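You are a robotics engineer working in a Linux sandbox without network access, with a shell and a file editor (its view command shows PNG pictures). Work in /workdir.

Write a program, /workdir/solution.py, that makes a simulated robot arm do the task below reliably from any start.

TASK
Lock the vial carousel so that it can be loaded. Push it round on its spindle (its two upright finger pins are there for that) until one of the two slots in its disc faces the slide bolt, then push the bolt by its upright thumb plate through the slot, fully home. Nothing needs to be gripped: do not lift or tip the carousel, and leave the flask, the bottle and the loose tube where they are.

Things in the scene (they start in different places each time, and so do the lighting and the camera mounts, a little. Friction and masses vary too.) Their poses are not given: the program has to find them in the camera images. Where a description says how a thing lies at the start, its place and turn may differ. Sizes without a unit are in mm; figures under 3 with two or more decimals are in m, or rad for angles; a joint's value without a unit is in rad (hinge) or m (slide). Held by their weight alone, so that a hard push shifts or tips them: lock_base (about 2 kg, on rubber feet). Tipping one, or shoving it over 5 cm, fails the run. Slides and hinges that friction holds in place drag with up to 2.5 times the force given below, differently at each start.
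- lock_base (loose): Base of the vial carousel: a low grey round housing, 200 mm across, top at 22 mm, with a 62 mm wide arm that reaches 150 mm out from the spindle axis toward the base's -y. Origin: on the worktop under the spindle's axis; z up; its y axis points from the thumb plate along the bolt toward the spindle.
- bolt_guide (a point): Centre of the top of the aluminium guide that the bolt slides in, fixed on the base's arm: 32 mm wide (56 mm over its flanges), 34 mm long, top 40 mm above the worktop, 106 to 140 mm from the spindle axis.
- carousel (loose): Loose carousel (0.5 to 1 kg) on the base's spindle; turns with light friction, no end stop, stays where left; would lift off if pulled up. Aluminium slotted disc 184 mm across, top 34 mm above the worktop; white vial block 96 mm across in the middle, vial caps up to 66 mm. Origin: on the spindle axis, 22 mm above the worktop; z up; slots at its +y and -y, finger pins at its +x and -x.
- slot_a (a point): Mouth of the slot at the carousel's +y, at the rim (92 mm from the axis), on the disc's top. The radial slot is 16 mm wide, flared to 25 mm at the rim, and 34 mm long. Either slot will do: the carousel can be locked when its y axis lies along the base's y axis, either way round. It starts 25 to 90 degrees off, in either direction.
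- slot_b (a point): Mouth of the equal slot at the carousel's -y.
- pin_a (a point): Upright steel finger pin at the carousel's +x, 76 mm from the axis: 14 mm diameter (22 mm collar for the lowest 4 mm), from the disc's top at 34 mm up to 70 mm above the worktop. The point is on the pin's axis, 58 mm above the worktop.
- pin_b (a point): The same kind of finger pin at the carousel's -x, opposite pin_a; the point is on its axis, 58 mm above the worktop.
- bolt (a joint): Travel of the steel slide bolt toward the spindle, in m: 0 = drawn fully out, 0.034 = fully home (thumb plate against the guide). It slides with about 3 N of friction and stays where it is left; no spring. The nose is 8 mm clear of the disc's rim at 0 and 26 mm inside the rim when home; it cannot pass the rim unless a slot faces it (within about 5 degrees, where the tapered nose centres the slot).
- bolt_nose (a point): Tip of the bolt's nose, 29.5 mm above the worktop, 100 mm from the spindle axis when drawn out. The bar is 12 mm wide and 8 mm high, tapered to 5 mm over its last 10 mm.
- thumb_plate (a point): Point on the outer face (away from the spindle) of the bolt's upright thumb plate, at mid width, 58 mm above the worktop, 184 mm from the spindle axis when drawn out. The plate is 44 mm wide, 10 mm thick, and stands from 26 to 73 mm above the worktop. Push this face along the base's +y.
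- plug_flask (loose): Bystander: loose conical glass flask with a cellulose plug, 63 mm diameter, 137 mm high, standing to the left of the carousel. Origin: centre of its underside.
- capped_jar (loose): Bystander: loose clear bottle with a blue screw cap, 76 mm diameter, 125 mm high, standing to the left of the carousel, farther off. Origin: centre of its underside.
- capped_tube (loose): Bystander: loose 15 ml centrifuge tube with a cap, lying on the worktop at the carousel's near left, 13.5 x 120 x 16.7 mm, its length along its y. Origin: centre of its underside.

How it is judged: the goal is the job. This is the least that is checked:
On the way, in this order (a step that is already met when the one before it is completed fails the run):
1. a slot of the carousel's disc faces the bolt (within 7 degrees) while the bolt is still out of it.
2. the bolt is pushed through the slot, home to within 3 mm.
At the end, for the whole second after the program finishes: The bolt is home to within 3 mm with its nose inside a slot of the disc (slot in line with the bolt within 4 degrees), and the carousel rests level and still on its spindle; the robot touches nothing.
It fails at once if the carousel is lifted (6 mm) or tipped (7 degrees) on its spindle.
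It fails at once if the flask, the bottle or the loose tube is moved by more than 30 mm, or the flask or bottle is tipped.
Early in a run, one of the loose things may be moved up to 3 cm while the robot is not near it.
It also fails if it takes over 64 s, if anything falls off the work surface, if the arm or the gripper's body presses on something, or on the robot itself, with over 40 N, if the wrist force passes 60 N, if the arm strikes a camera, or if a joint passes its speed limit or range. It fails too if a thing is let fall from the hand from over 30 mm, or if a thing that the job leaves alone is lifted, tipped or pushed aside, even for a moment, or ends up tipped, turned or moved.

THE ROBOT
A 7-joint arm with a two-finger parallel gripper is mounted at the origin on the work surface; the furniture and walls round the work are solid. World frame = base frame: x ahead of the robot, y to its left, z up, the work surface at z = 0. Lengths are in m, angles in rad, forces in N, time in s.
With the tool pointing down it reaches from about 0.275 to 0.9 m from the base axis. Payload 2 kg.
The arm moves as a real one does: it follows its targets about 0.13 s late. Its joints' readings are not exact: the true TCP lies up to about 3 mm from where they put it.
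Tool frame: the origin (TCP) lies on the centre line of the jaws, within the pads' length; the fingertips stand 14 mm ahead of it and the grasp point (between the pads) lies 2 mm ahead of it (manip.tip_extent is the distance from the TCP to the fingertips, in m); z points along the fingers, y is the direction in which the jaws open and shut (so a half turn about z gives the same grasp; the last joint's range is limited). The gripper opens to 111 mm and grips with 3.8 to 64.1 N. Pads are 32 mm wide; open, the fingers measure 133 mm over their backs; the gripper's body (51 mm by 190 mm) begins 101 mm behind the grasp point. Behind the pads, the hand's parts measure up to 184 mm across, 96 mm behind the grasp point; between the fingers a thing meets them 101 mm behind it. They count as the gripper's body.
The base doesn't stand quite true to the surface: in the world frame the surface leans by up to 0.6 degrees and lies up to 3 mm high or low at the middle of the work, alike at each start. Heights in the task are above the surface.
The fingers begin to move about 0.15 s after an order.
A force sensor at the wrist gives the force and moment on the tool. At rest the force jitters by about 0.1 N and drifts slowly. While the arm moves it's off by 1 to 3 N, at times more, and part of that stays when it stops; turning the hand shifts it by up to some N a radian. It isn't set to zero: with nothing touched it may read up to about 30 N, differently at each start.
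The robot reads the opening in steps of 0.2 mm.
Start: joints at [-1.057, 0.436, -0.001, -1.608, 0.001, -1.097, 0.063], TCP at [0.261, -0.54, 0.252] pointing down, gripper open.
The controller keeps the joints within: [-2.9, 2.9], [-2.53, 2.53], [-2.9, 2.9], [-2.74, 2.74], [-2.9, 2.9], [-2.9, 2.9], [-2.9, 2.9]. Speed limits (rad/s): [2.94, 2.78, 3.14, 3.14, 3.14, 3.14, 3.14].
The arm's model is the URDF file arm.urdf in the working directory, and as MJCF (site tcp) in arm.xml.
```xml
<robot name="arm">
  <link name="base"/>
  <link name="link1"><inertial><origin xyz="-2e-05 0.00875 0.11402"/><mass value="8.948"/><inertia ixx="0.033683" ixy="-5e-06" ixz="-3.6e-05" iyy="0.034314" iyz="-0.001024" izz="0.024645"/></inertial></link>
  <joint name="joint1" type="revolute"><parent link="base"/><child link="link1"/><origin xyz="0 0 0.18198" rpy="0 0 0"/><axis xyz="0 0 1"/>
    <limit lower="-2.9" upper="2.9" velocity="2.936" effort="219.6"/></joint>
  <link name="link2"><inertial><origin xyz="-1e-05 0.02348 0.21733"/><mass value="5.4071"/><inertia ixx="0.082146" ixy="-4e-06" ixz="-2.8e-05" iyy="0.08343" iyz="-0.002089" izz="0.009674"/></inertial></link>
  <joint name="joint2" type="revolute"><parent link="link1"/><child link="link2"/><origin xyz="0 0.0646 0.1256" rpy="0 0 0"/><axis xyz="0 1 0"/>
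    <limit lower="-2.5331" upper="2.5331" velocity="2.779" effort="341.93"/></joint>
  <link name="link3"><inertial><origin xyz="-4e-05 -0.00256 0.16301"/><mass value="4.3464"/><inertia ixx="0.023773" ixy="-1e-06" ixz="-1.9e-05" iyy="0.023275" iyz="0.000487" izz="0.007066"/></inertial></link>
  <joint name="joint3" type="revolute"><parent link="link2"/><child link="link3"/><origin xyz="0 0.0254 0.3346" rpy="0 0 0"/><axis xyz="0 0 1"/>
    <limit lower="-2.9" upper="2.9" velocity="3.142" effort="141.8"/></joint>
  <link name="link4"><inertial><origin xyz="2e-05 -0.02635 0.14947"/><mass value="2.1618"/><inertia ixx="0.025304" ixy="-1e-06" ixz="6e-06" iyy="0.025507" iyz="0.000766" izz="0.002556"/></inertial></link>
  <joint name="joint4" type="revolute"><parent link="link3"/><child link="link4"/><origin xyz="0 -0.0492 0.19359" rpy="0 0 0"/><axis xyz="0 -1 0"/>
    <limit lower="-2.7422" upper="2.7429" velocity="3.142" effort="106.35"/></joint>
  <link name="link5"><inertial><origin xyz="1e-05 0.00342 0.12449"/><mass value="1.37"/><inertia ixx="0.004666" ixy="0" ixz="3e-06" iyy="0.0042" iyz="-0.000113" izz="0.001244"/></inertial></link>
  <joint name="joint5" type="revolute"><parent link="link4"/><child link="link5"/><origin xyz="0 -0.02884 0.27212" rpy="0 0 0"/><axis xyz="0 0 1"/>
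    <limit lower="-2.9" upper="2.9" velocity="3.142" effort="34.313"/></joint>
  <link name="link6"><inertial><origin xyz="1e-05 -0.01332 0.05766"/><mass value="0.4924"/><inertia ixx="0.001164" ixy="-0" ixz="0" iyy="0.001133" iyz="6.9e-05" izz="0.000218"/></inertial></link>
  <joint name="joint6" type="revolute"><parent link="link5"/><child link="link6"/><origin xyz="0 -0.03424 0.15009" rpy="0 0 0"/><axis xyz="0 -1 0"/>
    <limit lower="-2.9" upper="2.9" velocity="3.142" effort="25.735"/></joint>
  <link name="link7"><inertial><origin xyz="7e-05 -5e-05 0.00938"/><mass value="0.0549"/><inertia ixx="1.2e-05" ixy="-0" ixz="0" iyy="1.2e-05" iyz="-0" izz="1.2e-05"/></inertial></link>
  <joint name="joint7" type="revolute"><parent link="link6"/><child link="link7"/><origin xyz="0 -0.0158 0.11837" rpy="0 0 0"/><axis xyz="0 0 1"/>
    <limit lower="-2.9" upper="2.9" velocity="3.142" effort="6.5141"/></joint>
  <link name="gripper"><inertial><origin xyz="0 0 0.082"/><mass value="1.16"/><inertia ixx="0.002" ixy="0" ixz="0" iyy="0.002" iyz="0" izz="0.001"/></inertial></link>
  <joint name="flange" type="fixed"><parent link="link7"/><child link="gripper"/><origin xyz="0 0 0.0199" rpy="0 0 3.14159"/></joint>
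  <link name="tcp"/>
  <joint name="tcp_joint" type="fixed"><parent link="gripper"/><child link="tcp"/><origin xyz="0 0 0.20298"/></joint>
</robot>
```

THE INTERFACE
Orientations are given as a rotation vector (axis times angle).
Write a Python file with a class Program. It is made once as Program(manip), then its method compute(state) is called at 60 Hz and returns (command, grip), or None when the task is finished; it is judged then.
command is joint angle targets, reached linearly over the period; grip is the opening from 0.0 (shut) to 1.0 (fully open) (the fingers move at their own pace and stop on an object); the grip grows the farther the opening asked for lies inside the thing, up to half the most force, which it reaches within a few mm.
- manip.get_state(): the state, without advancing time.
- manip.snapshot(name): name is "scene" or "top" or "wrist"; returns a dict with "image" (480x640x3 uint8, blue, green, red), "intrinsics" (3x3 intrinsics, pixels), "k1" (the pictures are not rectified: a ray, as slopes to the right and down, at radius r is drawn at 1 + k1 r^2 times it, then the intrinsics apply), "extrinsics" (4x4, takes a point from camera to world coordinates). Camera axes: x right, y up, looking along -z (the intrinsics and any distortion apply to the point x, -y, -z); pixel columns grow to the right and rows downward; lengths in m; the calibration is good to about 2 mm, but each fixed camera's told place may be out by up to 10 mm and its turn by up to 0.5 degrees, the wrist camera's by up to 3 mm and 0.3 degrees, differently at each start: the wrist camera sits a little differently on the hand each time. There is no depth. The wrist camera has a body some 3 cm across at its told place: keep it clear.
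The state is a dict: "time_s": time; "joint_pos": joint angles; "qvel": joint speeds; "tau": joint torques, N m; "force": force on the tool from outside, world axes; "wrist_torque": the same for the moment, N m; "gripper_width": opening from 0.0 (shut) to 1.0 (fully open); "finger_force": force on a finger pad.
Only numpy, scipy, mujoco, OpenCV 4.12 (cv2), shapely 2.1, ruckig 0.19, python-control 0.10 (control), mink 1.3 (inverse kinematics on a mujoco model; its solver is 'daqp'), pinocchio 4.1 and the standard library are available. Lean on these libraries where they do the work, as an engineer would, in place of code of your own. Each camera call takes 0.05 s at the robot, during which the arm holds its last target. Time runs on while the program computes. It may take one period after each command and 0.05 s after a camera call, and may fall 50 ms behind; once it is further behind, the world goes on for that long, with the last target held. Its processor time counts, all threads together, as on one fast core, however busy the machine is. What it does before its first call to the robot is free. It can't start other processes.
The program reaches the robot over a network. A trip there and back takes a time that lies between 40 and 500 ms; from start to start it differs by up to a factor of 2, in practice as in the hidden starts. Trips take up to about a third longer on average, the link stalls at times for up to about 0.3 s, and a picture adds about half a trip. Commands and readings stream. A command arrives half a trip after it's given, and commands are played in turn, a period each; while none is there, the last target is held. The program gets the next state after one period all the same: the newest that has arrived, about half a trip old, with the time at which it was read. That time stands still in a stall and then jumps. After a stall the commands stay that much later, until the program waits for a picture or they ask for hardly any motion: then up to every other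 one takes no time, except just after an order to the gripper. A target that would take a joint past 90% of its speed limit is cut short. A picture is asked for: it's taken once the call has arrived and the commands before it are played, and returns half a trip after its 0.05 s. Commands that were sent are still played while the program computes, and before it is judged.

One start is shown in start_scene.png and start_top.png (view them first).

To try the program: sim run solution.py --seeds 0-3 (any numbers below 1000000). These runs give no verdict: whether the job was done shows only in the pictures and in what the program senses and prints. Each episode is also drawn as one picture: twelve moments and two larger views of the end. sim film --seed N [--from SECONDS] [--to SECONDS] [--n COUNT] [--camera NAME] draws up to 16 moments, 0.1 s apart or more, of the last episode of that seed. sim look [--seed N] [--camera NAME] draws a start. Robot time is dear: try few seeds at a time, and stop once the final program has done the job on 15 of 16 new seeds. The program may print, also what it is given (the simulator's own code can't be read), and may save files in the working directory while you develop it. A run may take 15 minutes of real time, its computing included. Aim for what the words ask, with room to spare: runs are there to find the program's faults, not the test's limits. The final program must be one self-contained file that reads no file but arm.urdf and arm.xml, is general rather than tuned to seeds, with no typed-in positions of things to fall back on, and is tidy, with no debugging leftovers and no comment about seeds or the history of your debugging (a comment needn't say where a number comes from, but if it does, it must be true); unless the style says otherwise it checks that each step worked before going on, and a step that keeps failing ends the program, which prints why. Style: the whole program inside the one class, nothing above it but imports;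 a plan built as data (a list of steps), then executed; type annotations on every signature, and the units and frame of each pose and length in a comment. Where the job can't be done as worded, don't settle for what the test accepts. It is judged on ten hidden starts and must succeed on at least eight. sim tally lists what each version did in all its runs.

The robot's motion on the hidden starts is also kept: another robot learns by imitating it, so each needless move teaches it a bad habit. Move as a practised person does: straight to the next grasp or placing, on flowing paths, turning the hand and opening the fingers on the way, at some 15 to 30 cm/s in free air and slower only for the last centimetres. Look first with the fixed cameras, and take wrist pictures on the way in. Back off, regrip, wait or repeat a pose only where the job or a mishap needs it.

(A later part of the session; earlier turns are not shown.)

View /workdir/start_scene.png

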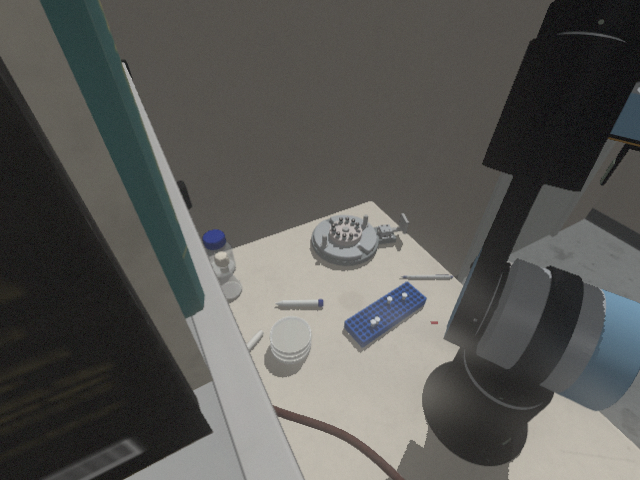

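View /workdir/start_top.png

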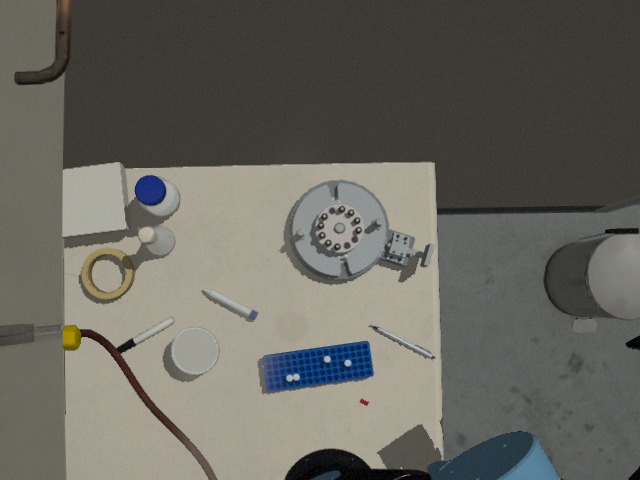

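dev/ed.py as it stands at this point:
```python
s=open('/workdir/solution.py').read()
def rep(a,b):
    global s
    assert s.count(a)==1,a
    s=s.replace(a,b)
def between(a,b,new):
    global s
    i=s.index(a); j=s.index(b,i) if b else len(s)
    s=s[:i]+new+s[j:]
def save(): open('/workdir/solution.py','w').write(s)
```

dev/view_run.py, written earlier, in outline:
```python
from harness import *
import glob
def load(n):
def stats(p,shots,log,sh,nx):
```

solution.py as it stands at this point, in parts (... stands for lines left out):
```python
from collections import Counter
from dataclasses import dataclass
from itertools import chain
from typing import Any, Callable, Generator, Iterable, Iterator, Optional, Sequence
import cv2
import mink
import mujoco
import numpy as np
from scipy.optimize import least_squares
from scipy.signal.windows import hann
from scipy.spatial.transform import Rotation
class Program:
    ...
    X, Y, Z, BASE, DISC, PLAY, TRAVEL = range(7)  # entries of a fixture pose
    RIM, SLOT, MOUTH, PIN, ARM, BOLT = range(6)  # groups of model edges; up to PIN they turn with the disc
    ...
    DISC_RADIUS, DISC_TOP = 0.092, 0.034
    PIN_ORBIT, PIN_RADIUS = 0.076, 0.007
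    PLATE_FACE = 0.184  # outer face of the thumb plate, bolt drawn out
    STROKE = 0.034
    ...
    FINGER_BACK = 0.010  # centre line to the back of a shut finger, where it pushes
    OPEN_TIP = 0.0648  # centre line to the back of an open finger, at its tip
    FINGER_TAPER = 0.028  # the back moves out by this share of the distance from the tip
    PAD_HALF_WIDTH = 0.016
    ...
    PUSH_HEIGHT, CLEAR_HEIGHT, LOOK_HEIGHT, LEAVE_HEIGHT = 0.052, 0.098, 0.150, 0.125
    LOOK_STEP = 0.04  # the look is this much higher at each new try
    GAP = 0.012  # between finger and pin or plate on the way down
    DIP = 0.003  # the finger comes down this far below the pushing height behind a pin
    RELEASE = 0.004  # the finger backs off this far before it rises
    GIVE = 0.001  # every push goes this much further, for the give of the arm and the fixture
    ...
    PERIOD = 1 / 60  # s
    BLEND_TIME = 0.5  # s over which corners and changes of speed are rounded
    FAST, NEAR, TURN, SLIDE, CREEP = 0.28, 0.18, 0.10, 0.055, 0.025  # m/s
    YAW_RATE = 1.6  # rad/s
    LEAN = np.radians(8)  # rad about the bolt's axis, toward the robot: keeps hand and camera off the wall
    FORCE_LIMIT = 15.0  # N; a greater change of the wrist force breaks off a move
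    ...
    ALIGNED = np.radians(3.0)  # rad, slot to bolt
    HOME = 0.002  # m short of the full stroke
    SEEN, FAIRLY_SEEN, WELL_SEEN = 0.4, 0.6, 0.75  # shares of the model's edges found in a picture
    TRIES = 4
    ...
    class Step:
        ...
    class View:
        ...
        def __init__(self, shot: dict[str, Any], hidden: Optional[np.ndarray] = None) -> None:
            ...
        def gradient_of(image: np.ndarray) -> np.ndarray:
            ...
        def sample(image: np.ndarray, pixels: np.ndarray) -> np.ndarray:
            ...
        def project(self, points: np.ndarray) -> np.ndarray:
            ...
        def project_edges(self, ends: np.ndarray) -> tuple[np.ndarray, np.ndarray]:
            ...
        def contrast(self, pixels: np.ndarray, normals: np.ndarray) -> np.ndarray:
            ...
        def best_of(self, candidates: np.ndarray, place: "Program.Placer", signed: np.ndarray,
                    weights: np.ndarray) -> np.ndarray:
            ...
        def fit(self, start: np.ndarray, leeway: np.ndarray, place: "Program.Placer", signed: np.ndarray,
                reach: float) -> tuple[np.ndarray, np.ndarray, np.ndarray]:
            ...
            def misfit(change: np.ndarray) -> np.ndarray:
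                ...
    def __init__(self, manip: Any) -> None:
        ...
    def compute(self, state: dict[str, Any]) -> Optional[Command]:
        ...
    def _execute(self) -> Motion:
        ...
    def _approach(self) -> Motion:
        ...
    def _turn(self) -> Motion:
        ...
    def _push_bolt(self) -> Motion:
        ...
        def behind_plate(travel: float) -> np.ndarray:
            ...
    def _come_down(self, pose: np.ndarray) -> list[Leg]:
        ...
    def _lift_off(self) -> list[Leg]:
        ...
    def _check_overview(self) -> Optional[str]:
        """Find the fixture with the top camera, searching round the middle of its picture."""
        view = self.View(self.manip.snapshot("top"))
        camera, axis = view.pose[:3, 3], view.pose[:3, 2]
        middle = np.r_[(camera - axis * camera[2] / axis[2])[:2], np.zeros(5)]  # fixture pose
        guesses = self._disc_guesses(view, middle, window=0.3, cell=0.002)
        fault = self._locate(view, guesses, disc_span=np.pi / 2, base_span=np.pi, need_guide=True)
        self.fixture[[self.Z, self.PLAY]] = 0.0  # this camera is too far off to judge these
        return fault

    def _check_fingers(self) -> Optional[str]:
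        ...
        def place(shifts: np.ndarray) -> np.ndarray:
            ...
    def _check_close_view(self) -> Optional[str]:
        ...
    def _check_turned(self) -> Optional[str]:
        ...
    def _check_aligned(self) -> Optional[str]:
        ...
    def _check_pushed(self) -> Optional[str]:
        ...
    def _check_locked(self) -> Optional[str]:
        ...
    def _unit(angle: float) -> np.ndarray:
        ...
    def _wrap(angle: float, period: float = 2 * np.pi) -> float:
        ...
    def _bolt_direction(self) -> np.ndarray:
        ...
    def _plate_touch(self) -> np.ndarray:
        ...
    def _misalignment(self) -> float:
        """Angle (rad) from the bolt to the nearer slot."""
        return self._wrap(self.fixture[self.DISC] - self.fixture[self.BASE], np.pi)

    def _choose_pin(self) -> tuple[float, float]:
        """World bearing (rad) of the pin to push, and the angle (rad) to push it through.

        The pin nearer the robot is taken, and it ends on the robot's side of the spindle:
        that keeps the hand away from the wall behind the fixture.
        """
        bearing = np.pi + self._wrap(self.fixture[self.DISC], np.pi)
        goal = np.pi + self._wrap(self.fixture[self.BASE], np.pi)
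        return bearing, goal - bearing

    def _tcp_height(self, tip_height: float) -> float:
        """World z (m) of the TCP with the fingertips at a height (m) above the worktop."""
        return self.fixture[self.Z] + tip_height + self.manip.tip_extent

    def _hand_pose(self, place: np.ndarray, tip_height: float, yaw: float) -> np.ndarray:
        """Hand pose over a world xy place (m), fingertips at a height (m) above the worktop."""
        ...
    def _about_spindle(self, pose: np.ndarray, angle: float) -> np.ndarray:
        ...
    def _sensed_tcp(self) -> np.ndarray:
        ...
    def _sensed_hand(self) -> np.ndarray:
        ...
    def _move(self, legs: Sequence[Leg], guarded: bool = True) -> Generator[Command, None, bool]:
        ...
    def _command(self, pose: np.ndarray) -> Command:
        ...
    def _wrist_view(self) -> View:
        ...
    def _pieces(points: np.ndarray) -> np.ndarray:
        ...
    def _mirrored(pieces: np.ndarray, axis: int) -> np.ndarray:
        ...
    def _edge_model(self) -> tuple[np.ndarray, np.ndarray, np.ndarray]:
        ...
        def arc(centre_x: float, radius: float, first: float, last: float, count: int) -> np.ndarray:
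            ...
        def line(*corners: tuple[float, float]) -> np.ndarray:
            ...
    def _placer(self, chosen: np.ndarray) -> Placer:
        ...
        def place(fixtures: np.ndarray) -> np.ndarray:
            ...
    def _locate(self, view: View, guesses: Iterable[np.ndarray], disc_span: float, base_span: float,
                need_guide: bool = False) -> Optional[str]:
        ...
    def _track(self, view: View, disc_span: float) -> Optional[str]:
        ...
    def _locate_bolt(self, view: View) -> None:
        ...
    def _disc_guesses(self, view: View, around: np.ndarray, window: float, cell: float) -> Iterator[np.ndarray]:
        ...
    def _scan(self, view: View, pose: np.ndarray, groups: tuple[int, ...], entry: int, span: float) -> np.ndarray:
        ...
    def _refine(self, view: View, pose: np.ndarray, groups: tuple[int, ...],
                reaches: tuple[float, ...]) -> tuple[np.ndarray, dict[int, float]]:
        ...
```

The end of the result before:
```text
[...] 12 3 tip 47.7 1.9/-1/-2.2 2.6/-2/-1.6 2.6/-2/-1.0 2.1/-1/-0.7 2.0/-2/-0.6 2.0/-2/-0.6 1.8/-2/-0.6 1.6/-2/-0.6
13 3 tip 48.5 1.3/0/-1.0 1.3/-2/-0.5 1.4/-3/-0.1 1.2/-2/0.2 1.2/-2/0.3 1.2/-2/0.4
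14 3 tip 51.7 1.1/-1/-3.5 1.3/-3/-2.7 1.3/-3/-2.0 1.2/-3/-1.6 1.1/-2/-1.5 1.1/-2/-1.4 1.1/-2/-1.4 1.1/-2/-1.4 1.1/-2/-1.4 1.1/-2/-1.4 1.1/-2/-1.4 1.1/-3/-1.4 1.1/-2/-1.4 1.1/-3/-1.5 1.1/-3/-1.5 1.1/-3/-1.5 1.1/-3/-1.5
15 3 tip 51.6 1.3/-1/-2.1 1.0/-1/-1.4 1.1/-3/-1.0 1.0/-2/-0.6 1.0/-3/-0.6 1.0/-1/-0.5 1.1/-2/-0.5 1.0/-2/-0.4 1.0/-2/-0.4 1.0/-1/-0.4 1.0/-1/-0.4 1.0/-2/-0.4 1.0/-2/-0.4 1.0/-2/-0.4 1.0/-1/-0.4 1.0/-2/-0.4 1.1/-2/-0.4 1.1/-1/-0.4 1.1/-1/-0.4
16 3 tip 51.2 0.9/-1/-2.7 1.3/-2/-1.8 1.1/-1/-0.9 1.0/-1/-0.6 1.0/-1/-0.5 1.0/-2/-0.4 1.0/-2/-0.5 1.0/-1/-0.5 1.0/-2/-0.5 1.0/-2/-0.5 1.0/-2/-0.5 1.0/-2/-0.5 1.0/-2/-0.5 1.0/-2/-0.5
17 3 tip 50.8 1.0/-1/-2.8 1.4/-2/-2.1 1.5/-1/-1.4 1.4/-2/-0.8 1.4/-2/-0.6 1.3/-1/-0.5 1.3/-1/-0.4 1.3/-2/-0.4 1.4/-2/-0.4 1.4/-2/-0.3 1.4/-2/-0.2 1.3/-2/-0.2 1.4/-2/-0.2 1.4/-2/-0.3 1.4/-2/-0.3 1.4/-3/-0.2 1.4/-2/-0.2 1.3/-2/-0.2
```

```bash
cd /workdir; cat > dev/edit8.py <<'E'
from ed import *
between("        The pin nearer the robot is taken","    def _tcp_height",'''        The pin nearer the robot is taken, and it ends on the robot's side of the spindle: that
        keeps the hand away from the wall. A near tie leaves the choice made at the overview.
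        """
        disc = self.fixture[self.DISC]
        if abs(disc) > np.radians(95):
            disc = self._wrap(disc, np.pi)
        return np.pi + disc, self._wrap(self.fixture[self.BASE], np.pi) - disc

''')
rep("# this camera is too far off to judge these\n","# this camera is too far off to judge these\n        self.fixture[self.DISC] = self._wrap(self.fixture[self.DISC], np.pi)\n")
save()
E
python dev/edit8.py; python dev/dry.py | cut -c1-60; OMP_NUM_THREADS=1 python dev/robust.py 0 8 9 10 11 12 13 14 15 16 17| grep onset
python - <<'E'
import sys; sys.path.insert(0,'dev')
from view_run import *
shots,log=load(16); p=P(M()); im=np.full((900,1600,3),255,'u1'); t=[];X=[]
for st,o,h in log:
    if not t or st['time_s']>t[-1]+.04: p.state=st; t.append(st['time_s']); X.append(np.r_[p._sensed_hand()[:3],st['finger_force']])
t=np.array(t);X=np.array(X); v=np.linalg.norm(np.diff(X[:,:3],axis=0),axis=1)/np.diff(t)
pl=lambda a,b,c:cv2.polylines(im,[np.c_[a,b].astype(np.int32)],False,c,2)
pl(t[1:]*140,400-v*1000,(255,0,0)); pl(t*140,400-X[:,3]*30,(0,0,255))
for s in range(12): cv2.putText(im,str(s),(s*140,420),0,.5,(0,0,0))
pl(200-X[:,1]*1200,880-X[:,2]*1500,(0,120,0)); pl(1000-X[:,1]*1000,1150-X[:,0]*1100,(120,0,120))
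cv2.imwrite('m.png',im)
E
cat solution.py
```

View /workdir/m.png

View /workdir/pics/film_20_103.png

```text
-20 -70.1 T [2.7167 5.     9.0667] v 0.28 qd 1.35 pin-in 10.
-20 88 T [2.35   4.7833 8.6667] v 0.28 qd 1.62 pin-in 10.6 o
-20 -88 T [2.35   4.8333 8.7167] v 0.28 qd 1.62 pin-in 10.7 
9 80.9 T [2.4    4.7333 8.6167] v 0.28 qd 1.50 pin-in 10.8 o
9 88 T [2.7333 5.3    9.3667] v 0.28 qd 1.58 pin-in 10.8 out
0 89.9 T [2.3833 4.85   8.7333] v 0.28 qd 1.57 pin-in 10.7 o
0 -89.9 T [2.7167 5.25   9.3167] v 0.28 qd 1.52 pin-in 10.8 
0 25 T [2.4    3.9333 7.8167] v 0.28 qd 1.54 pin-in 10.6 out
0 -25 T [2.55   4.2333 8.3   ] v 0.28 qd 1.50 pin-in 10.5 ou
    onset 1.3..2.4 slide 2.5 stop 33.3..33.4 end 33.5 peak 5.9 | pin peak 2.7 steady 1.6
    onset -0.1..0.4 slide 3.2 stop 32.9..33.4 end 34.8 peak 5.7 | pin peak 2.0 steady 1.2
    onset 0.4..1.7 slide 2.1 stop 32.8..33.2 end 33.3 peak 6.5 | pin peak 1.3 steady 1.0
    onset -0.4..0.4 slide 3.4 stop 33.9..34.0 end 34.2 peak 4.7 | pin peak 1.1 steady 0.9
    onset -1.4..-0.6 slide 2.1 stop 33.1..33.5 end 33.6 peak 6.4 | pin peak 2.6 steady 1.5
    onset 2.2..2.9 slide 3.8 stop 33.6..33.9 end 34.6 peak 5.5 | pin peak 2.1 steady 1.2
    onset 0.5..1.4 slide 2.0 stop 33.7..33.8 end 33.9 peak 7.1 | pin peak 1.3 steady 1.1
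    onset 2.2..2.9 slide 2.9 stop 33.7..33.9 end 34.2 peak 5.2 | pin peak 1.3 steady 1.1
    onset 1.9..2.6 slide 2.0 stop 33.9..34.1 end 34.1 peak 3.4 | pin peak 1.3 steady 1.0
    onset 0.6..1.2 slide 2.8 stop 32.7..33.1 end 34.0 peak 6.4 | pin peak 1.5 steady 1.3
from collections import Counter
from dataclasses import dataclass
from itertools import chain
from typing import Any, Callable, Generator, Iterable, Iterator, Optional, Sequence

import cv2
import mink
import mujoco
import numpy as np
from scipy.optimize import least_squares
from scipy.signal.windows import hann
from scipy.spatial.transform import Rotation


class Program:
    """Locks the vial carousel with the shut fingers: turns it by a pin, then pushes the bolt home.

    Units are m, rad, s and N unless a comment says otherwise.
    Hand pose: (x, y, z of the TCP, yaw of the tool's x axis with the tool pointing down, x and y
    of the rotation vector that then leans the tool), world frame.
    Fixture pose: (x, y of the disc's centre, z of the worktop under it, yaw of the base, yaw of
    the carousel) in the world frame, then two lengths along the base's +y: from the disc's centre
    to the spindle (the disc has some play), and the bolt's travel.
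    """

    Command = tuple[np.ndarray, float]  # joint targets (rad), opening (0 to 1)
    Motion = Generator[Command, None, None]
    Leg = tuple[np.ndarray, float]  # hand pose, speed on the way to it (m/s)
    Placer = Callable[[np.ndarray], np.ndarray]  # a model's parameters to its edge pieces' end points (m)

    X, Y, Z, BASE, DISC, PLAY, TRAVEL = range(7)  # entries of a fixture pose
    RIM, SLOT, MOUTH, PIN, ARM, BOLT = range(6)  # groups of model edges; up to PIN they turn with the disc

    # The fixture (m): radii from the spindle axis, heights above the worktop.
    DISC_RADIUS, DISC_TOP = 0.092, 0.034
    PIN_ORBIT, PIN_RADIUS = 0.076, 0.007
    PLATE_FACE = 0.184  # outer face of the thumb plate, bolt drawn out
    STROKE = 0.034

    # The hand (m, tool frame).
    FINGER_BACK = 0.010  # centre line to the back of a shut finger, where it pushes
    OPEN_TIP = 0.0648  # centre line to the back of an open finger, at its tip
    FINGER_TAPER = 0.028  # the back moves out by this share of the distance from the tip
    PAD_HALF_WIDTH = 0.016

    # Fingertip heights above the worktop, and clearances (m).
    PUSH_HEIGHT, CLEAR_HEIGHT, LOOK_HEIGHT, LEAVE_HEIGHT = 0.052, 0.098, 0.150, 0.125
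    LOOK_STEP = 0.04  # the look is this much higher at each new try
    GAP = 0.012  # between finger and pin or plate on the way down
    DIP = 0.003  # the finger comes down this far below the pushing height behind a pin
    RELEASE = 0.004  # the finger backs off this far before it rises
    GIVE = 0.001  # every push goes this much further, for the give of the arm and the fixture

    # Motion.
    PERIOD = 1 / 60  # s
    BLEND_TIME = 0.5  # s over which corners and changes of speed are rounded
    FAST, NEAR, TURN, SLIDE, CREEP = 0.28, 0.18, 0.10, 0.055, 0.025  # m/s
    YAW_RATE = 1.6  # rad/s
    LEAN = np.radians(8)  # rad about the bolt's axis, toward the robot: keeps hand and camera off the wall
    FORCE_LIMIT = 15.0  # N; a greater change of the wrist force breaks off a move

    # Checks.
    ALIGNED = np.radians(3.0)  # rad, slot to bolt
    HOME = 0.002  # m short of the full stroke
    SEEN, FAIRLY_SEEN, WELL_SEEN = 0.4, 0.6, 0.75  # shares of the model's edges found in a picture
    TRIES = 4

    @dataclass(frozen=True)
    class Step:
        name: str
        act: Optional[Callable[[], "Program.Motion"]]
        check: Callable[[], Optional[str]]  # says what is wrong, or None
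        redo_from: Optional[str] = None  # step to go back to; by default this one

    class View:
        """A picture as a calibrated field of edges, in log brightness so that shade matters little."""

        def __init__(self, shot: dict[str, Any], hidden: Optional[np.ndarray] = None) -> None:
            self.intrinsics, self.k1 = shot["intrinsics"], shot["k1"]
            self.pose = np.array(shot["extrinsics"])  # 4x4, camera to world (m)
            grey = cv2.cvtColor(shot["image"], cv2.COLOR_BGR2GRAY).astype(np.float32)
            self.log = np.log(cv2.GaussianBlur(grey, (0, 0), 0.7) + 10.0)
            self.gradient = self.gradient_of(self.log)
            self.usable = np.zeros_like(grey)
            self.usable[4:-4, 4:-4] = 1.0
            if hidden is not None:
                self.usable[hidden] = 0.0

        @staticmethod
        def gradient_of(image: np.ndarray) -> np.ndarray:
            """Change per pixel along columns and rows, as two channels."""
            return cv2.merge([cv2.Scharr(image, cv2.CV_32F, *d, scale=1 / 32) for d in ((1, 0), (0, 1))])

        @staticmethod
        def sample(image: np.ndarray, pixels: np.ndarray) -> np.ndarray:
            """Values of an image at a 2-D array of (column, row) places; zero outside."""
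            return cv2.remap(image, pixels.astype(np.float32), None, cv2.INTER_LINEAR)

        def project(self, points: np.ndarray) -> np.ndarray:
            """World points (m) to (column, row) in pixels."""
            local = (points - self.pose[:3, 3]) @ self.pose[:3, :3]
            slopes = local[..., :2] * (1.0, -1.0) / -local[..., 2:]
            slopes *= 1.0 + self.k1 * np.sum(slopes**2, axis=-1, keepdims=True)
            return slopes * np.diag(self.intrinsics)[:2] + self.intrinsics[:2, 2]

        def project_edges(self, ends: np.ndarray) -> tuple[np.ndarray, np.ndarray]:
            """Pairs of world points (m) to each pair's middle pixel and unit normal to its left."""
            pixels = self.project(ends)
            along = pixels[..., 1, :] - pixels[..., 0, :]
            left = along[..., ::-1] * (1.0, -1.0)
            return pixels.mean(axis=-2), left / np.linalg.norm(left, axis=-1, keepdims=True)

        def contrast(self, pixels: np.ndarray, normals: np.ndarray) -> np.ndarray:
            """Rise of the log brightness per pixel along the normals; zero where the view is hidden."""
            return np.sum(self.sample(self.gradient, pixels) * normals, axis=-1) * self.sample(self.usable, pixels)

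        def best_of(self, candidates: np.ndarray, place: "Program.Placer", signed: np.ndarray,
                    weights: np.ndarray) -> np.ndarray:
            """The candidate parameters that lay the most of a model on the picture's edges."""
            contrast = self.contrast(*self.project_edges(place(candidates)))
            contrast = np.where(signed, contrast, np.abs(contrast))
            return candidates[np.argmax(contrast / (np.abs(contrast) + 0.03) @ weights)]

        def fit(self, start: np.ndarray, leeway: np.ndarray, place: "Program.Placer", signed: np.ndarray,
                reach: float) -> tuple[np.ndarray, np.ndarray, np.ndarray]:
            """Fit a model's parameters to the picture's edges within reach (pixels) of its own.

            A parameter that does not show is held to its start, loosely by its leeway.
            Also returns how far (pixels) each piece ended from an edge, and which are in view.
            """
            pixels, normals = self.project_edges(place(start))
            steps = np.linspace(-reach, reach, 41)
            contrast = self.contrast(pixels[:, None] + steps[:, None] * normals[:, None], normals[:, None])
            contrast = np.where(signed[:, None], contrast, np.abs(contrast))
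            inner = contrast[:, 1:-1]
            peaks = (inner > 0.012) & (inner >= contrast[:, :-2]) & (inner >= contrast[:, 2:])
            merit = peaks * np.minimum(inner, 0.05) * np.exp(-(steps[1:-1] / reach) ** 2)
            found = peaks.any(axis=1)
            targets = pixels + steps[1:-1][merit.argmax(axis=1), None] * normals

            def misfit(change: np.ndarray) -> np.ndarray:
                middles = self.project(place(start + change * leeway).mean(axis=1))
                return np.r_[np.sum((middles - targets) * normals, axis=1) * found, change]

            result = least_squares(misfit, np.zeros_like(start), loss="cauchy", f_scale=max(reach / 4, 0.5), max_nfev=8)
            misses = np.where(found, np.abs(result.fun[:len(found)]), np.inf)
            return start + result.x * leeway, misses, self.sample(self.usable, pixels[None])[0] > 0.5

    def __init__(self, manip: Any) -> None:
        self.manip = manip
        self.state = manip.get_state()
        model = mujoco.MjModel.from_xml_path("arm.xml")
        self.arm = mink.Configuration(model, self.state["joint_pos"])  # as commanded
        self.sensed_arm = mink.Configuration(model)
        self.tcp_task = mink.FrameTask("tcp", "site", position_cost=1.0, orientation_cost=0.5)
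        self.elbow_task = mink.PostureTask(model, cost=[0, 0, 0.05, 0, 0, 0, 0])
        self.elbow_task.set_target(np.zeros(model.nq))
        self.edges, self.groups, self.signed = self._edge_model()

        self.hand = self._sensed_hand()  # last commanded hand pose
        self.push_direction: Optional[np.ndarray] = None  # world unit vector while the finger is down
        self.fixture = np.zeros(7)  # fixture pose, once found
        self.camera_shift = np.zeros(3)  # m, wrist camera's frame: its true minus its told place
        self.hand_mask: Optional[np.ndarray] = None  # wrist pixels that the shut hand hides
        self.press = self.GIVE  # m past the bolt's stop that the finger is sent
        self.push_end = self.hand  # hand pose at the end of the last push on the bolt
        self.failures: Counter[str] = Counter()

        self.plan = [
            self.Step("find the carousel", None, self._check_overview),
            self.Step("calibrate the wrist camera", None, self._check_fingers),
            self.Step("look from close up", self._approach, self._check_close_view),
            self.Step("turn the carousel", self._turn, self._check_turned, redo_from="look from close up"),
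            self.Step("line a slot up", None, self._check_aligned, redo_from="turn the carousel"),
            self.Step("push the bolt", self._push_bolt, self._check_pushed, redo_from="look from close up"),
            self.Step("get the bolt home", None, self._check_locked, redo_from="turn the carousel"),
        ]
        self.commands = self._execute()

    def compute(self, state: dict[str, Any]) -> Optional[Command]:
        self.state = state
        return next(self.commands, None)

    def _execute(self) -> Motion:
        names = [step.name for step in self.plan]
        index = 0
        while index < len(self.plan):
            step = self.plan[index]
            if step.act is not None:
                yield from step.act()
            fault = step.check()
            if fault is None:
                index += 1
                continue
            self.failures[step.name] += 1
            if self.failures[step.name] >= self.TRIES:
                print(f"Stopped: could not {step.name}: {fault}.")
                yield from self._move(self._lift_off(), guarded=False)
                return
            print(f"Trying again to {step.name}: {fault}.")
            index = names.index(step.redo_from or step.name)
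        print(f"Locked: bolt at {self.fixture[self.TRAVEL] * 1000:.1f} mm, "
              f"slot {np.degrees(self._misalignment()):+.1f} degrees off it.")

    # ------------------------------------------------------------------ actions

    def _approach(self) -> Motion:
        """Go to where the wrist camera sees disc and guide, just short of the pin; higher after a fault."""
        bearing, _ = self._choose_pin()
        # World xy (m): toward the pin, so that the camera is over the disc, and toward the bolt.
        place = self.fixture[:2] + 0.055 * self._unit(bearing) - 0.045 * self._bolt_direction()
        height = self.LOOK_HEIGHT + self.LOOK_STEP * self.failures["look from close up"]
        yield from self._move(self._lift_off() + [(self._hand_pose(place, height, bearing + np.pi), self.FAST)])

    def _turn(self) -> Motion:
        """Come down behind a pin and push it round until a slot faces the bolt."""
        if abs(self._misalignment()) <= self.ALIGNED:
            return
        bearing, angle = self._choose_pin()
        sense = np.sign(angle)
        ahead = sense * self._unit(bearing + np.pi / 2)
        if self.push_direction is not None and self.push_direction @ ahead > 0:
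            touch, sweep, legs = self.hand, angle, []  # still behind the pin: push on
        else:
            pin = self.fixture[:2] + self.PIN_ORBIT * self._unit(bearing)
            touch = self._hand_pose(pin - (self.PIN_RADIUS + self.FINGER_BACK) * ahead, self.PUSH_HEIGHT,
                                    bearing + np.pi)
            sweep = angle + sense * self.GIVE / self.PIN_ORBIT
            # The finger meets the pin rising slightly: dragging down on it would brake the disc.
            entry = self._about_spindle(touch, -sense * self.GAP / self.PIN_ORBIT)
            entry[2] -= self.DIP
            legs = self._lift_off() + self._come_down(entry) + [(touch, self.SLIDE)]
        legs += [(self._about_spindle(touch, share * sweep), self.TURN) for share in np.linspace(0, 1, 40)[1:]]
        self.push_direction = sense * self._unit(bearing + angle + np.pi / 2)
        self.fixture[self.DISC] += angle
        if not (yield from self._move(legs)):
            yield from self._move(self._lift_off(), guarded=False)

    def _push_bolt(self) -> Motion:
        """Hop behind the thumb plate, push it home, and withdraw to where the camera sees the result."""
        ahead = self._bolt_direction()
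        yaw = self.fixture[self.BASE]

        def behind_plate(travel: float) -> np.ndarray:
            return self._hand_pose(self._plate_touch() + travel * ahead, self.PUSH_HEIGHT, yaw)

< truncated lines 266-356 >
...check_locked(self) -> Optional[str]:
        """The bolt must be home in a slot; if it only fell short, the next push goes further."""
        fault = self._check_aligned()
        short = self.STROKE - self.fixture[self.TRAVEL]  # m
        if fault is None and short > self.HOME:
            self.press += self.GIVE
            return f"the bolt is {short * 1000:.1f} mm short of home"
        return fault

    # ------------------------------------------------------------------ geometry

    @staticmethod
    def _unit(angle: float) -> np.ndarray:
        return np.array([np.cos(angle), np.sin(angle)])

    @staticmethod
    def _wrap(angle: float, period: float = 2 * np.pi) -> float:
        return (angle + period / 2) % period - period / 2

    def _bolt_direction(self) -> np.ndarray:
        """The base's +y as a unit vector in the world's xy plane."""
        return self._unit(self.fixture[self.BASE] + np.pi / 2)

    def _plate_touch(self) -> np.ndarray:
        """World xy (m) of the TCP when the finger just touches the thumb plate of the drawn bolt."""
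        return self.fixture[:2] + (self.fixture[self.PLAY] - self.PLATE_FACE - self.FINGER_BACK) * self._bolt_direction()

    def _misalignment(self) -> float:
        """Angle (rad) from the bolt to the nearer slot."""
        return self._wrap(self.fixture[self.DISC] - self.fixture[self.BASE], np.pi)

    def _choose_pin(self) -> tuple[float, float]:
        """World bearing (rad) of the pin to push, and the angle (rad) to push it through.

        The pin nearer the robot is taken, and it ends on the robot's side of the spindle: that
        keeps the hand away from the wall. A near tie leaves the choice made at the overview.
        """
        disc = self.fixture[self.DISC]
        if abs(disc) > np.radians(95):
            disc = self._wrap(disc, np.pi)
        return np.pi + disc, self._wrap(self.fixture[self.BASE], np.pi) - disc

    def _tcp_height(self, tip_height: float) -> float:
        """World z (m) of the TCP with the fingertips at a height (m) above the worktop."""
        return self.fixture[self.Z] + tip_height + self.manip.tip_extent

    def _hand_pose(self, place: np.ndarray, tip_height: float, yaw: float) -> np.ndarray:
        """Hand pose over a world xy place (m), fingertips at a height (m) above the worktop."""
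        return np.r_[place, self._tcp_height(tip_height), self._wrap(yaw), -self.LEAN * self._bolt_direction()]

    def _about_spindle(self, pose: np.ndarray, angle: float) -> np.ndarray:
        """A hand pose carried round the spindle by an angle (rad), its lean unchanged."""
        axis = np.r_[self.fixture[:2], 0.0]
        return np.r_[axis + Rotation.from_euler("z", angle).apply(pose[:3] - axis), pose[3] + angle, pose[4:]]

    # ------------------------------------------------------------------ motion

    def _sensed_tcp(self) -> np.ndarray:
        """Tool frame to world (4x4, m) by the latest joint readings."""
        self.sensed_arm.update(self.state["joint_pos"])
        return self.sensed_arm.get_transform_frame_to_world("tcp", "site").as_matrix()

    def _sensed_hand(self) -> np.ndarray:
        """Hand pose by the latest joint readings."""
        tcp = self._sensed_tcp()
        lean, _ = Rotation.align_vectors(tcp[:3, 2], (0.0, 0.0, -1.0))
        heading = lean.inv().apply(tcp[:3, 0])
        return np.r_[tcp[:3, 3], np.arctan2(heading[1], heading[0]), lean.as_rotvec()[:2]]

    def _move(self, legs: Sequence[Leg], guarded: bool = True) -> Generator[Command, None, bool]:
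        """Flow through the legs with the fingers shut, and say whether the end was reached.

        If guarded, an undue force sends the hand back to where that force was felt.
        """
        if not legs:
            return True
        corners = np.array([self.hand] + [pose for pose, _ in legs])
        change = np.diff(corners, axis=0)
        durations = np.maximum(np.linalg.norm(change[:, :3], axis=1) / [speed for _, speed in legs],
                               np.abs(change[:, 3]) / self.YAW_RATE)
        knots = np.r_[0.0, np.cumsum(durations)]
        window = hann(round(self.BLEND_TIME / self.PERIOD))
        times = np.arange(-self.BLEND_TIME + 2 * self.PERIOD, knots[-1] + self.BLEND_TIME, self.PERIOD)
        path = np.column_stack([np.convolve(np.interp(times, knots, values), window / window.sum(), "valid")
                                for values in corners.T])
        resting_force = np.array(self.state["force"])
        for pose in path:
            if guarded and np.linalg.norm(self.state["force"] - resting_force) > self.FORCE_LIMIT:
                yield from self._move([(self._sensed_hand(), self.NEAR)], guarded=False)
                return False
            yield self._command(pose)
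        return True

    def _command(self, pose: np.ndarray) -> Command:
        """Joint targets for a hand pose close to the last one."""
        down = mink.SO3.from_z_radians(pose[3]) @ mink.SO3.from_x_radians(np.pi)
        lean = mink.SO3.exp(np.r_[pose[4:], 0.0])
        self.tcp_task.set_target(mink.SE3.from_rotation_and_translation(lean @ down, pose[:3]))
        for _ in range(2):
            change = mink.solve_ik(self.arm, [self.tcp_task, self.elbow_task], 1.0, "daqp", damping=1e-8)
            self.arm.integrate_inplace(change, 1.0)
        self.hand = pose
        return self.arm.q.copy(), 0.0

    # ------------------------------------------------------------------ vision

    def _wrist_view(self) -> View:
        view = self.View(self.manip.snapshot("wrist"), self.hand_mask)
        view.pose[:3, 3] += view.pose[:3, :3] @ self.camera_shift
        return view

    @staticmethod
    def _pieces(points: np.ndarray) -> np.ndarray:
        """A chain of points as pairs of end points."""
        return np.stack([points[:-1], points[1:]], axis=1)

    @staticmethod
    def _mirrored(pieces: np.ndarray, axis: int) -> np.ndarray:
        """Edge pieces and their mirror images along an axis, the brighter side still on the left."""
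        return np.concatenate([pieces, pieces[:, ::-1] * np.where(np.arange(3) == axis, -1, 1)])

    def _edge_model(self) -> tuple[np.ndarray, np.ndarray, np.ndarray]:
        """Short pieces of the fixture's upper edges, each with its brighter side on its left.

        Returns their end points (m; xy in the carousel's or the base's frame, z above the
        worktop), their groups, and whether the brighter side is certain.
        """
        def arc(centre_x: float, radius: float, first: float, last: float, count: int) -> np.ndarray:
            return (centre_x, 0) + radius * self._unit(np.radians(np.linspace(first, last, count + 1))).T

        def line(*corners: tuple[float, float]) -> np.ndarray:
            sides = [np.linspace(a, b, round(np.hypot(*np.subtract(b, a)) / 2), endpoint=False)
                     for a, b in zip(corners, corners[1:])]
            return np.vstack([*sides, corners[-1]])

        # Group, height (mm), side certain, half of the outline (mm, degrees); the rest is its mirror image in x.
        outlines = [
            (self.RIM, 34, True, arc(0, 92, -80, 80, 56)),
            (self.SLOT, 34, True, line((12.5, 91), (8.2, 83), (7.4, 65))),
            (self.SLOT, 34, True, line((7.4, -65), (8.2, -83), (12.5, -91))),
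            (self.MOUTH, 34, True, arc(0, 92, 84, 90, 6)),
            (self.MOUTH, 34, True, arc(0, 92, -90, -84, 6)),
            (self.PIN, 70, False, arc(76, 6.5, 0, 360, 10)),
            (self.PIN, 38, False, arc(76, 11, 0, 360, 10)),
            (self.ARM, 22, True, line((31, -100), (31, -146))),
            (self.ARM, 26, True, line((28, -140), (28, -106), (17, -106))),
            (self.ARM, 40, False, line((16, -134), (16, -106))),
            (self.ARM, 40, True, line((16, -106), (0, -106))),
            (self.BOLT, 33.5, False, line((6, -110), (2.5, -100), (0, -100))),
            (self.BOLT, 73, False, line((0, -184), (20, -184))),
            (self.BOLT, 73, False, line((20, -174), (0, -174))),
        ]
        pieces = [self._mirrored(self._pieces(np.insert(points, 2, height, axis=1) / 1000), axis=0)
                  for _, height, _, points in outlines]
        counts = [len(part) for part in pieces]
        return (np.concatenate(pieces), np.repeat([row[0] for row in outlines], counts),
                np.repeat([row[2] for row in outlines], counts))

    def _placer(self, chosen: np.ndarray) -> Placer:
        """Function from fixture poses to the world end points (m) of the chosen model edges."""
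        ends, groups = self.edges[chosen], self.groups[chosen, None]

        def place(fixtures: np.ndarray) -> np.ndarray:
            x, y, z, base, disc, play, travel = np.moveaxis(fixtures, -1, 0)[..., None, None]
            yaw = np.where(groups <= self.PIN, disc, base)
            across = ends[..., 0]
            along = ends[..., 1] + play * (groups > self.PIN) + travel * (groups == self.BOLT)
            cos, sin = np.cos(yaw), np.sin(yaw)
            return np.stack([x + cos * across - sin * along, y + sin * across + cos * along, z + ends[..., 2]], axis=-1)

        return place

    def _locate(self, view: View, guesses: Iterable[np.ndarray], disc_span: float, base_span: float,
                need_guide: bool = False) -> Optional[str]:
        """Update the fixture pose from a picture, or say why not.

        The guessed poses are fitted in turn until one fits well, their yaws sought within the
        spans (rad). If the guide does not show and is not needed, the base keeps its guessed yaw.
        """
        best_merit, best_pose = 0.0, self.fixture
        for guess in guesses:
            pose, _ = self._refine(view, guess, (self.RIM,), (0.002,))
            pose = self._scan(view, pose, (self.SLOT, self.MOUTH, self.PIN), self.DISC, disc_span)
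            pose = self._scan(view, pose, (self.ARM,), self.BASE, base_span)
            pose, support = self._refine(view, pose, (self.RIM, self.SLOT, self.ARM), (0.0025, 0.001))
            if support[self.ARM] < self.SEEN and not need_guide:
                pose[[self.BASE, self.PLAY]] = guess[[self.BASE, self.PLAY]]
                support[self.ARM] = self.SEEN
            merit = np.mean(list(support.values()))
            if min(support.values()) >= self.SEEN and merit > best_merit:
                best_merit, best_pose = merit, pose
            if best_merit >= self.WELL_SEEN:
                break
        if best_merit < self.FAIRLY_SEEN:
            return "cannot make out the carousel"
        self.fixture = best_pose
        return None

    def _track(self, view: View, disc_span: float) -> Optional[str]:
        """Locate the fixture where it is expected, or else nearby."""
        guesses = chain([self.fixture], self._disc_guesses(view, self.fixture, window=0.035, cell=0.001))
        return self._locate(view, guesses, disc_span, base_span=0.25)

    def _locate_bolt(self, view: View) -> None:
        """Set the bolt's travel: as far as the finger took it, or as the picture shows it near there."""
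        pushed = (self.push_end[:2] - self._plate_touch()) @ self._bolt_direction()
        self.fixture[self.TRAVEL] = np.clip(pushed, self.fixture[self.TRAVEL], self.STROKE)
        pose = self._scan(view, self.fixture, (self.BOLT,), self.TRAVEL, span=0.003)
        pose, support = self._refine(view, pose, (self.RIM, self.SLOT, self.ARM, self.BOLT), (0.001,))
        if support[self.BOLT] >= self.FAIRLY_SEEN:
            self.fixture = pose

    def _disc_guesses(self, view: View, around: np.ndarray, window: float, cell: float) -> Iterator[np.ndarray]:
        """Copies of a fixture pose, moved to the circles that look most like the disc's rim.

        Their centres are sought within window (m) of it, on a level grid of cell (m).
        """
        margin = round(self.DISC_RADIUS / cell) + 5
        count = round(window / cell) + margin
        offsets = np.stack(np.meshgrid(*[np.arange(-count, count + 1) * cell] * 2), axis=-1)
        grid = np.insert(around[:2] + offsets, 2, around[self.Z] + self.DISC_TOP, axis=-1)
        pixels = view.project(grid)
        field = view.gradient_of(view.sample(view.log, pixels))
        field *= (view.sample(view.usable, pixels) / np.sqrt(np.sum(field**2, axis=-1) + 0.02**2))[..., None]

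        near = offsets[count - margin:count + margin + 1, count - margin:count + margin + 1].astype(np.float32)
        distance = np.linalg.norm(near, axis=-1, keepdims=True) + 1e-9
        radii = self.DISC_RADIUS + 0.8 * cell * np.arange(-3, 4, dtype=np.float32)  # a higher disc looks larger
        rings = [-np.exp(-((distance - radius) / (0.8 * cell)) ** 2) * near / distance for radius in radii]
        match = np.array([cv2.matchTemplate(field, ring, cv2.TM_CCORR) for ring in rings])
        camera = view.pose[:3, 3]
        for _ in range(4):
            size, row, column = np.unravel_index(match.argmax(), match.shape)
            match[:, max(row - 2, 0):row + 3, max(column - 2, 0):column + 3] = -np.inf
            centre = camera + (grid[row + margin, column + margin] - camera) * self.DISC_RADIUS / radii[size]
            yield np.r_[centre - (0, 0, self.DISC_TOP), around[self.BASE:]]

    def _scan(self, view: View, pose: np.ndarray, groups: tuple[int, ...], entry: int, span: float) -> np.ndarray:
        """The fixture pose with one entry moved, by up to span (m or rad), to where the groups fit best."""
        chosen = np.isin(self.groups, groups)
        poses = np.tile(pose, (301, 1))
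        poses[:, entry] += np.linspace(-span, span, len(poses))
        weights = np.where(self.groups[chosen] == self.MOUTH, -1.0, 1.0)  # no edge runs across a slot's mouth
        return view.best_of(poses, self._placer(chosen), self.signed[chosen], weights)

    def _refine(self, view: View, pose: np.ndarray, groups: tuple[int, ...],
                reaches: tuple[float, ...]) -> tuple[np.ndarray, dict[int, float]]:
        """Fit the fixture pose to the picture, once for each reach (m).

        Also returns, for each group, the share of its pieces in view that ended on an edge.
        """
        chosen = np.isin(self.groups, groups)
        leeway = np.array([0.01, 0.01, 0.005, 0.05, 0.05, 0.002, 0.01])  # m and rad, as in a fixture pose
        scale = view.intrinsics[0, 0] / (view.pose[2, 3] - self.DISC_TOP)  # pixels per m at the disc
        for reach in reaches:
            signed = self.signed[chosen]
            if reach <= 0.001:  # close up, the disc may hide the base and stand against the brighter worktop
                signed = signed & (self.groups[chosen] != self.RIM)
            pose, misses, in_view = view.fit(pose, leeway, self._placer(chosen), signed, max(reach * scale, 1.5))
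        on_edge = misses < max(0.0006 * scale, 1.0)
        members = {group: self.groups[chosen] == group for group in groups}
        return pose, {group: on_edge[its & in_view].sum() / max(in_view[its].sum(), 24) for group, its in members.items()}
```

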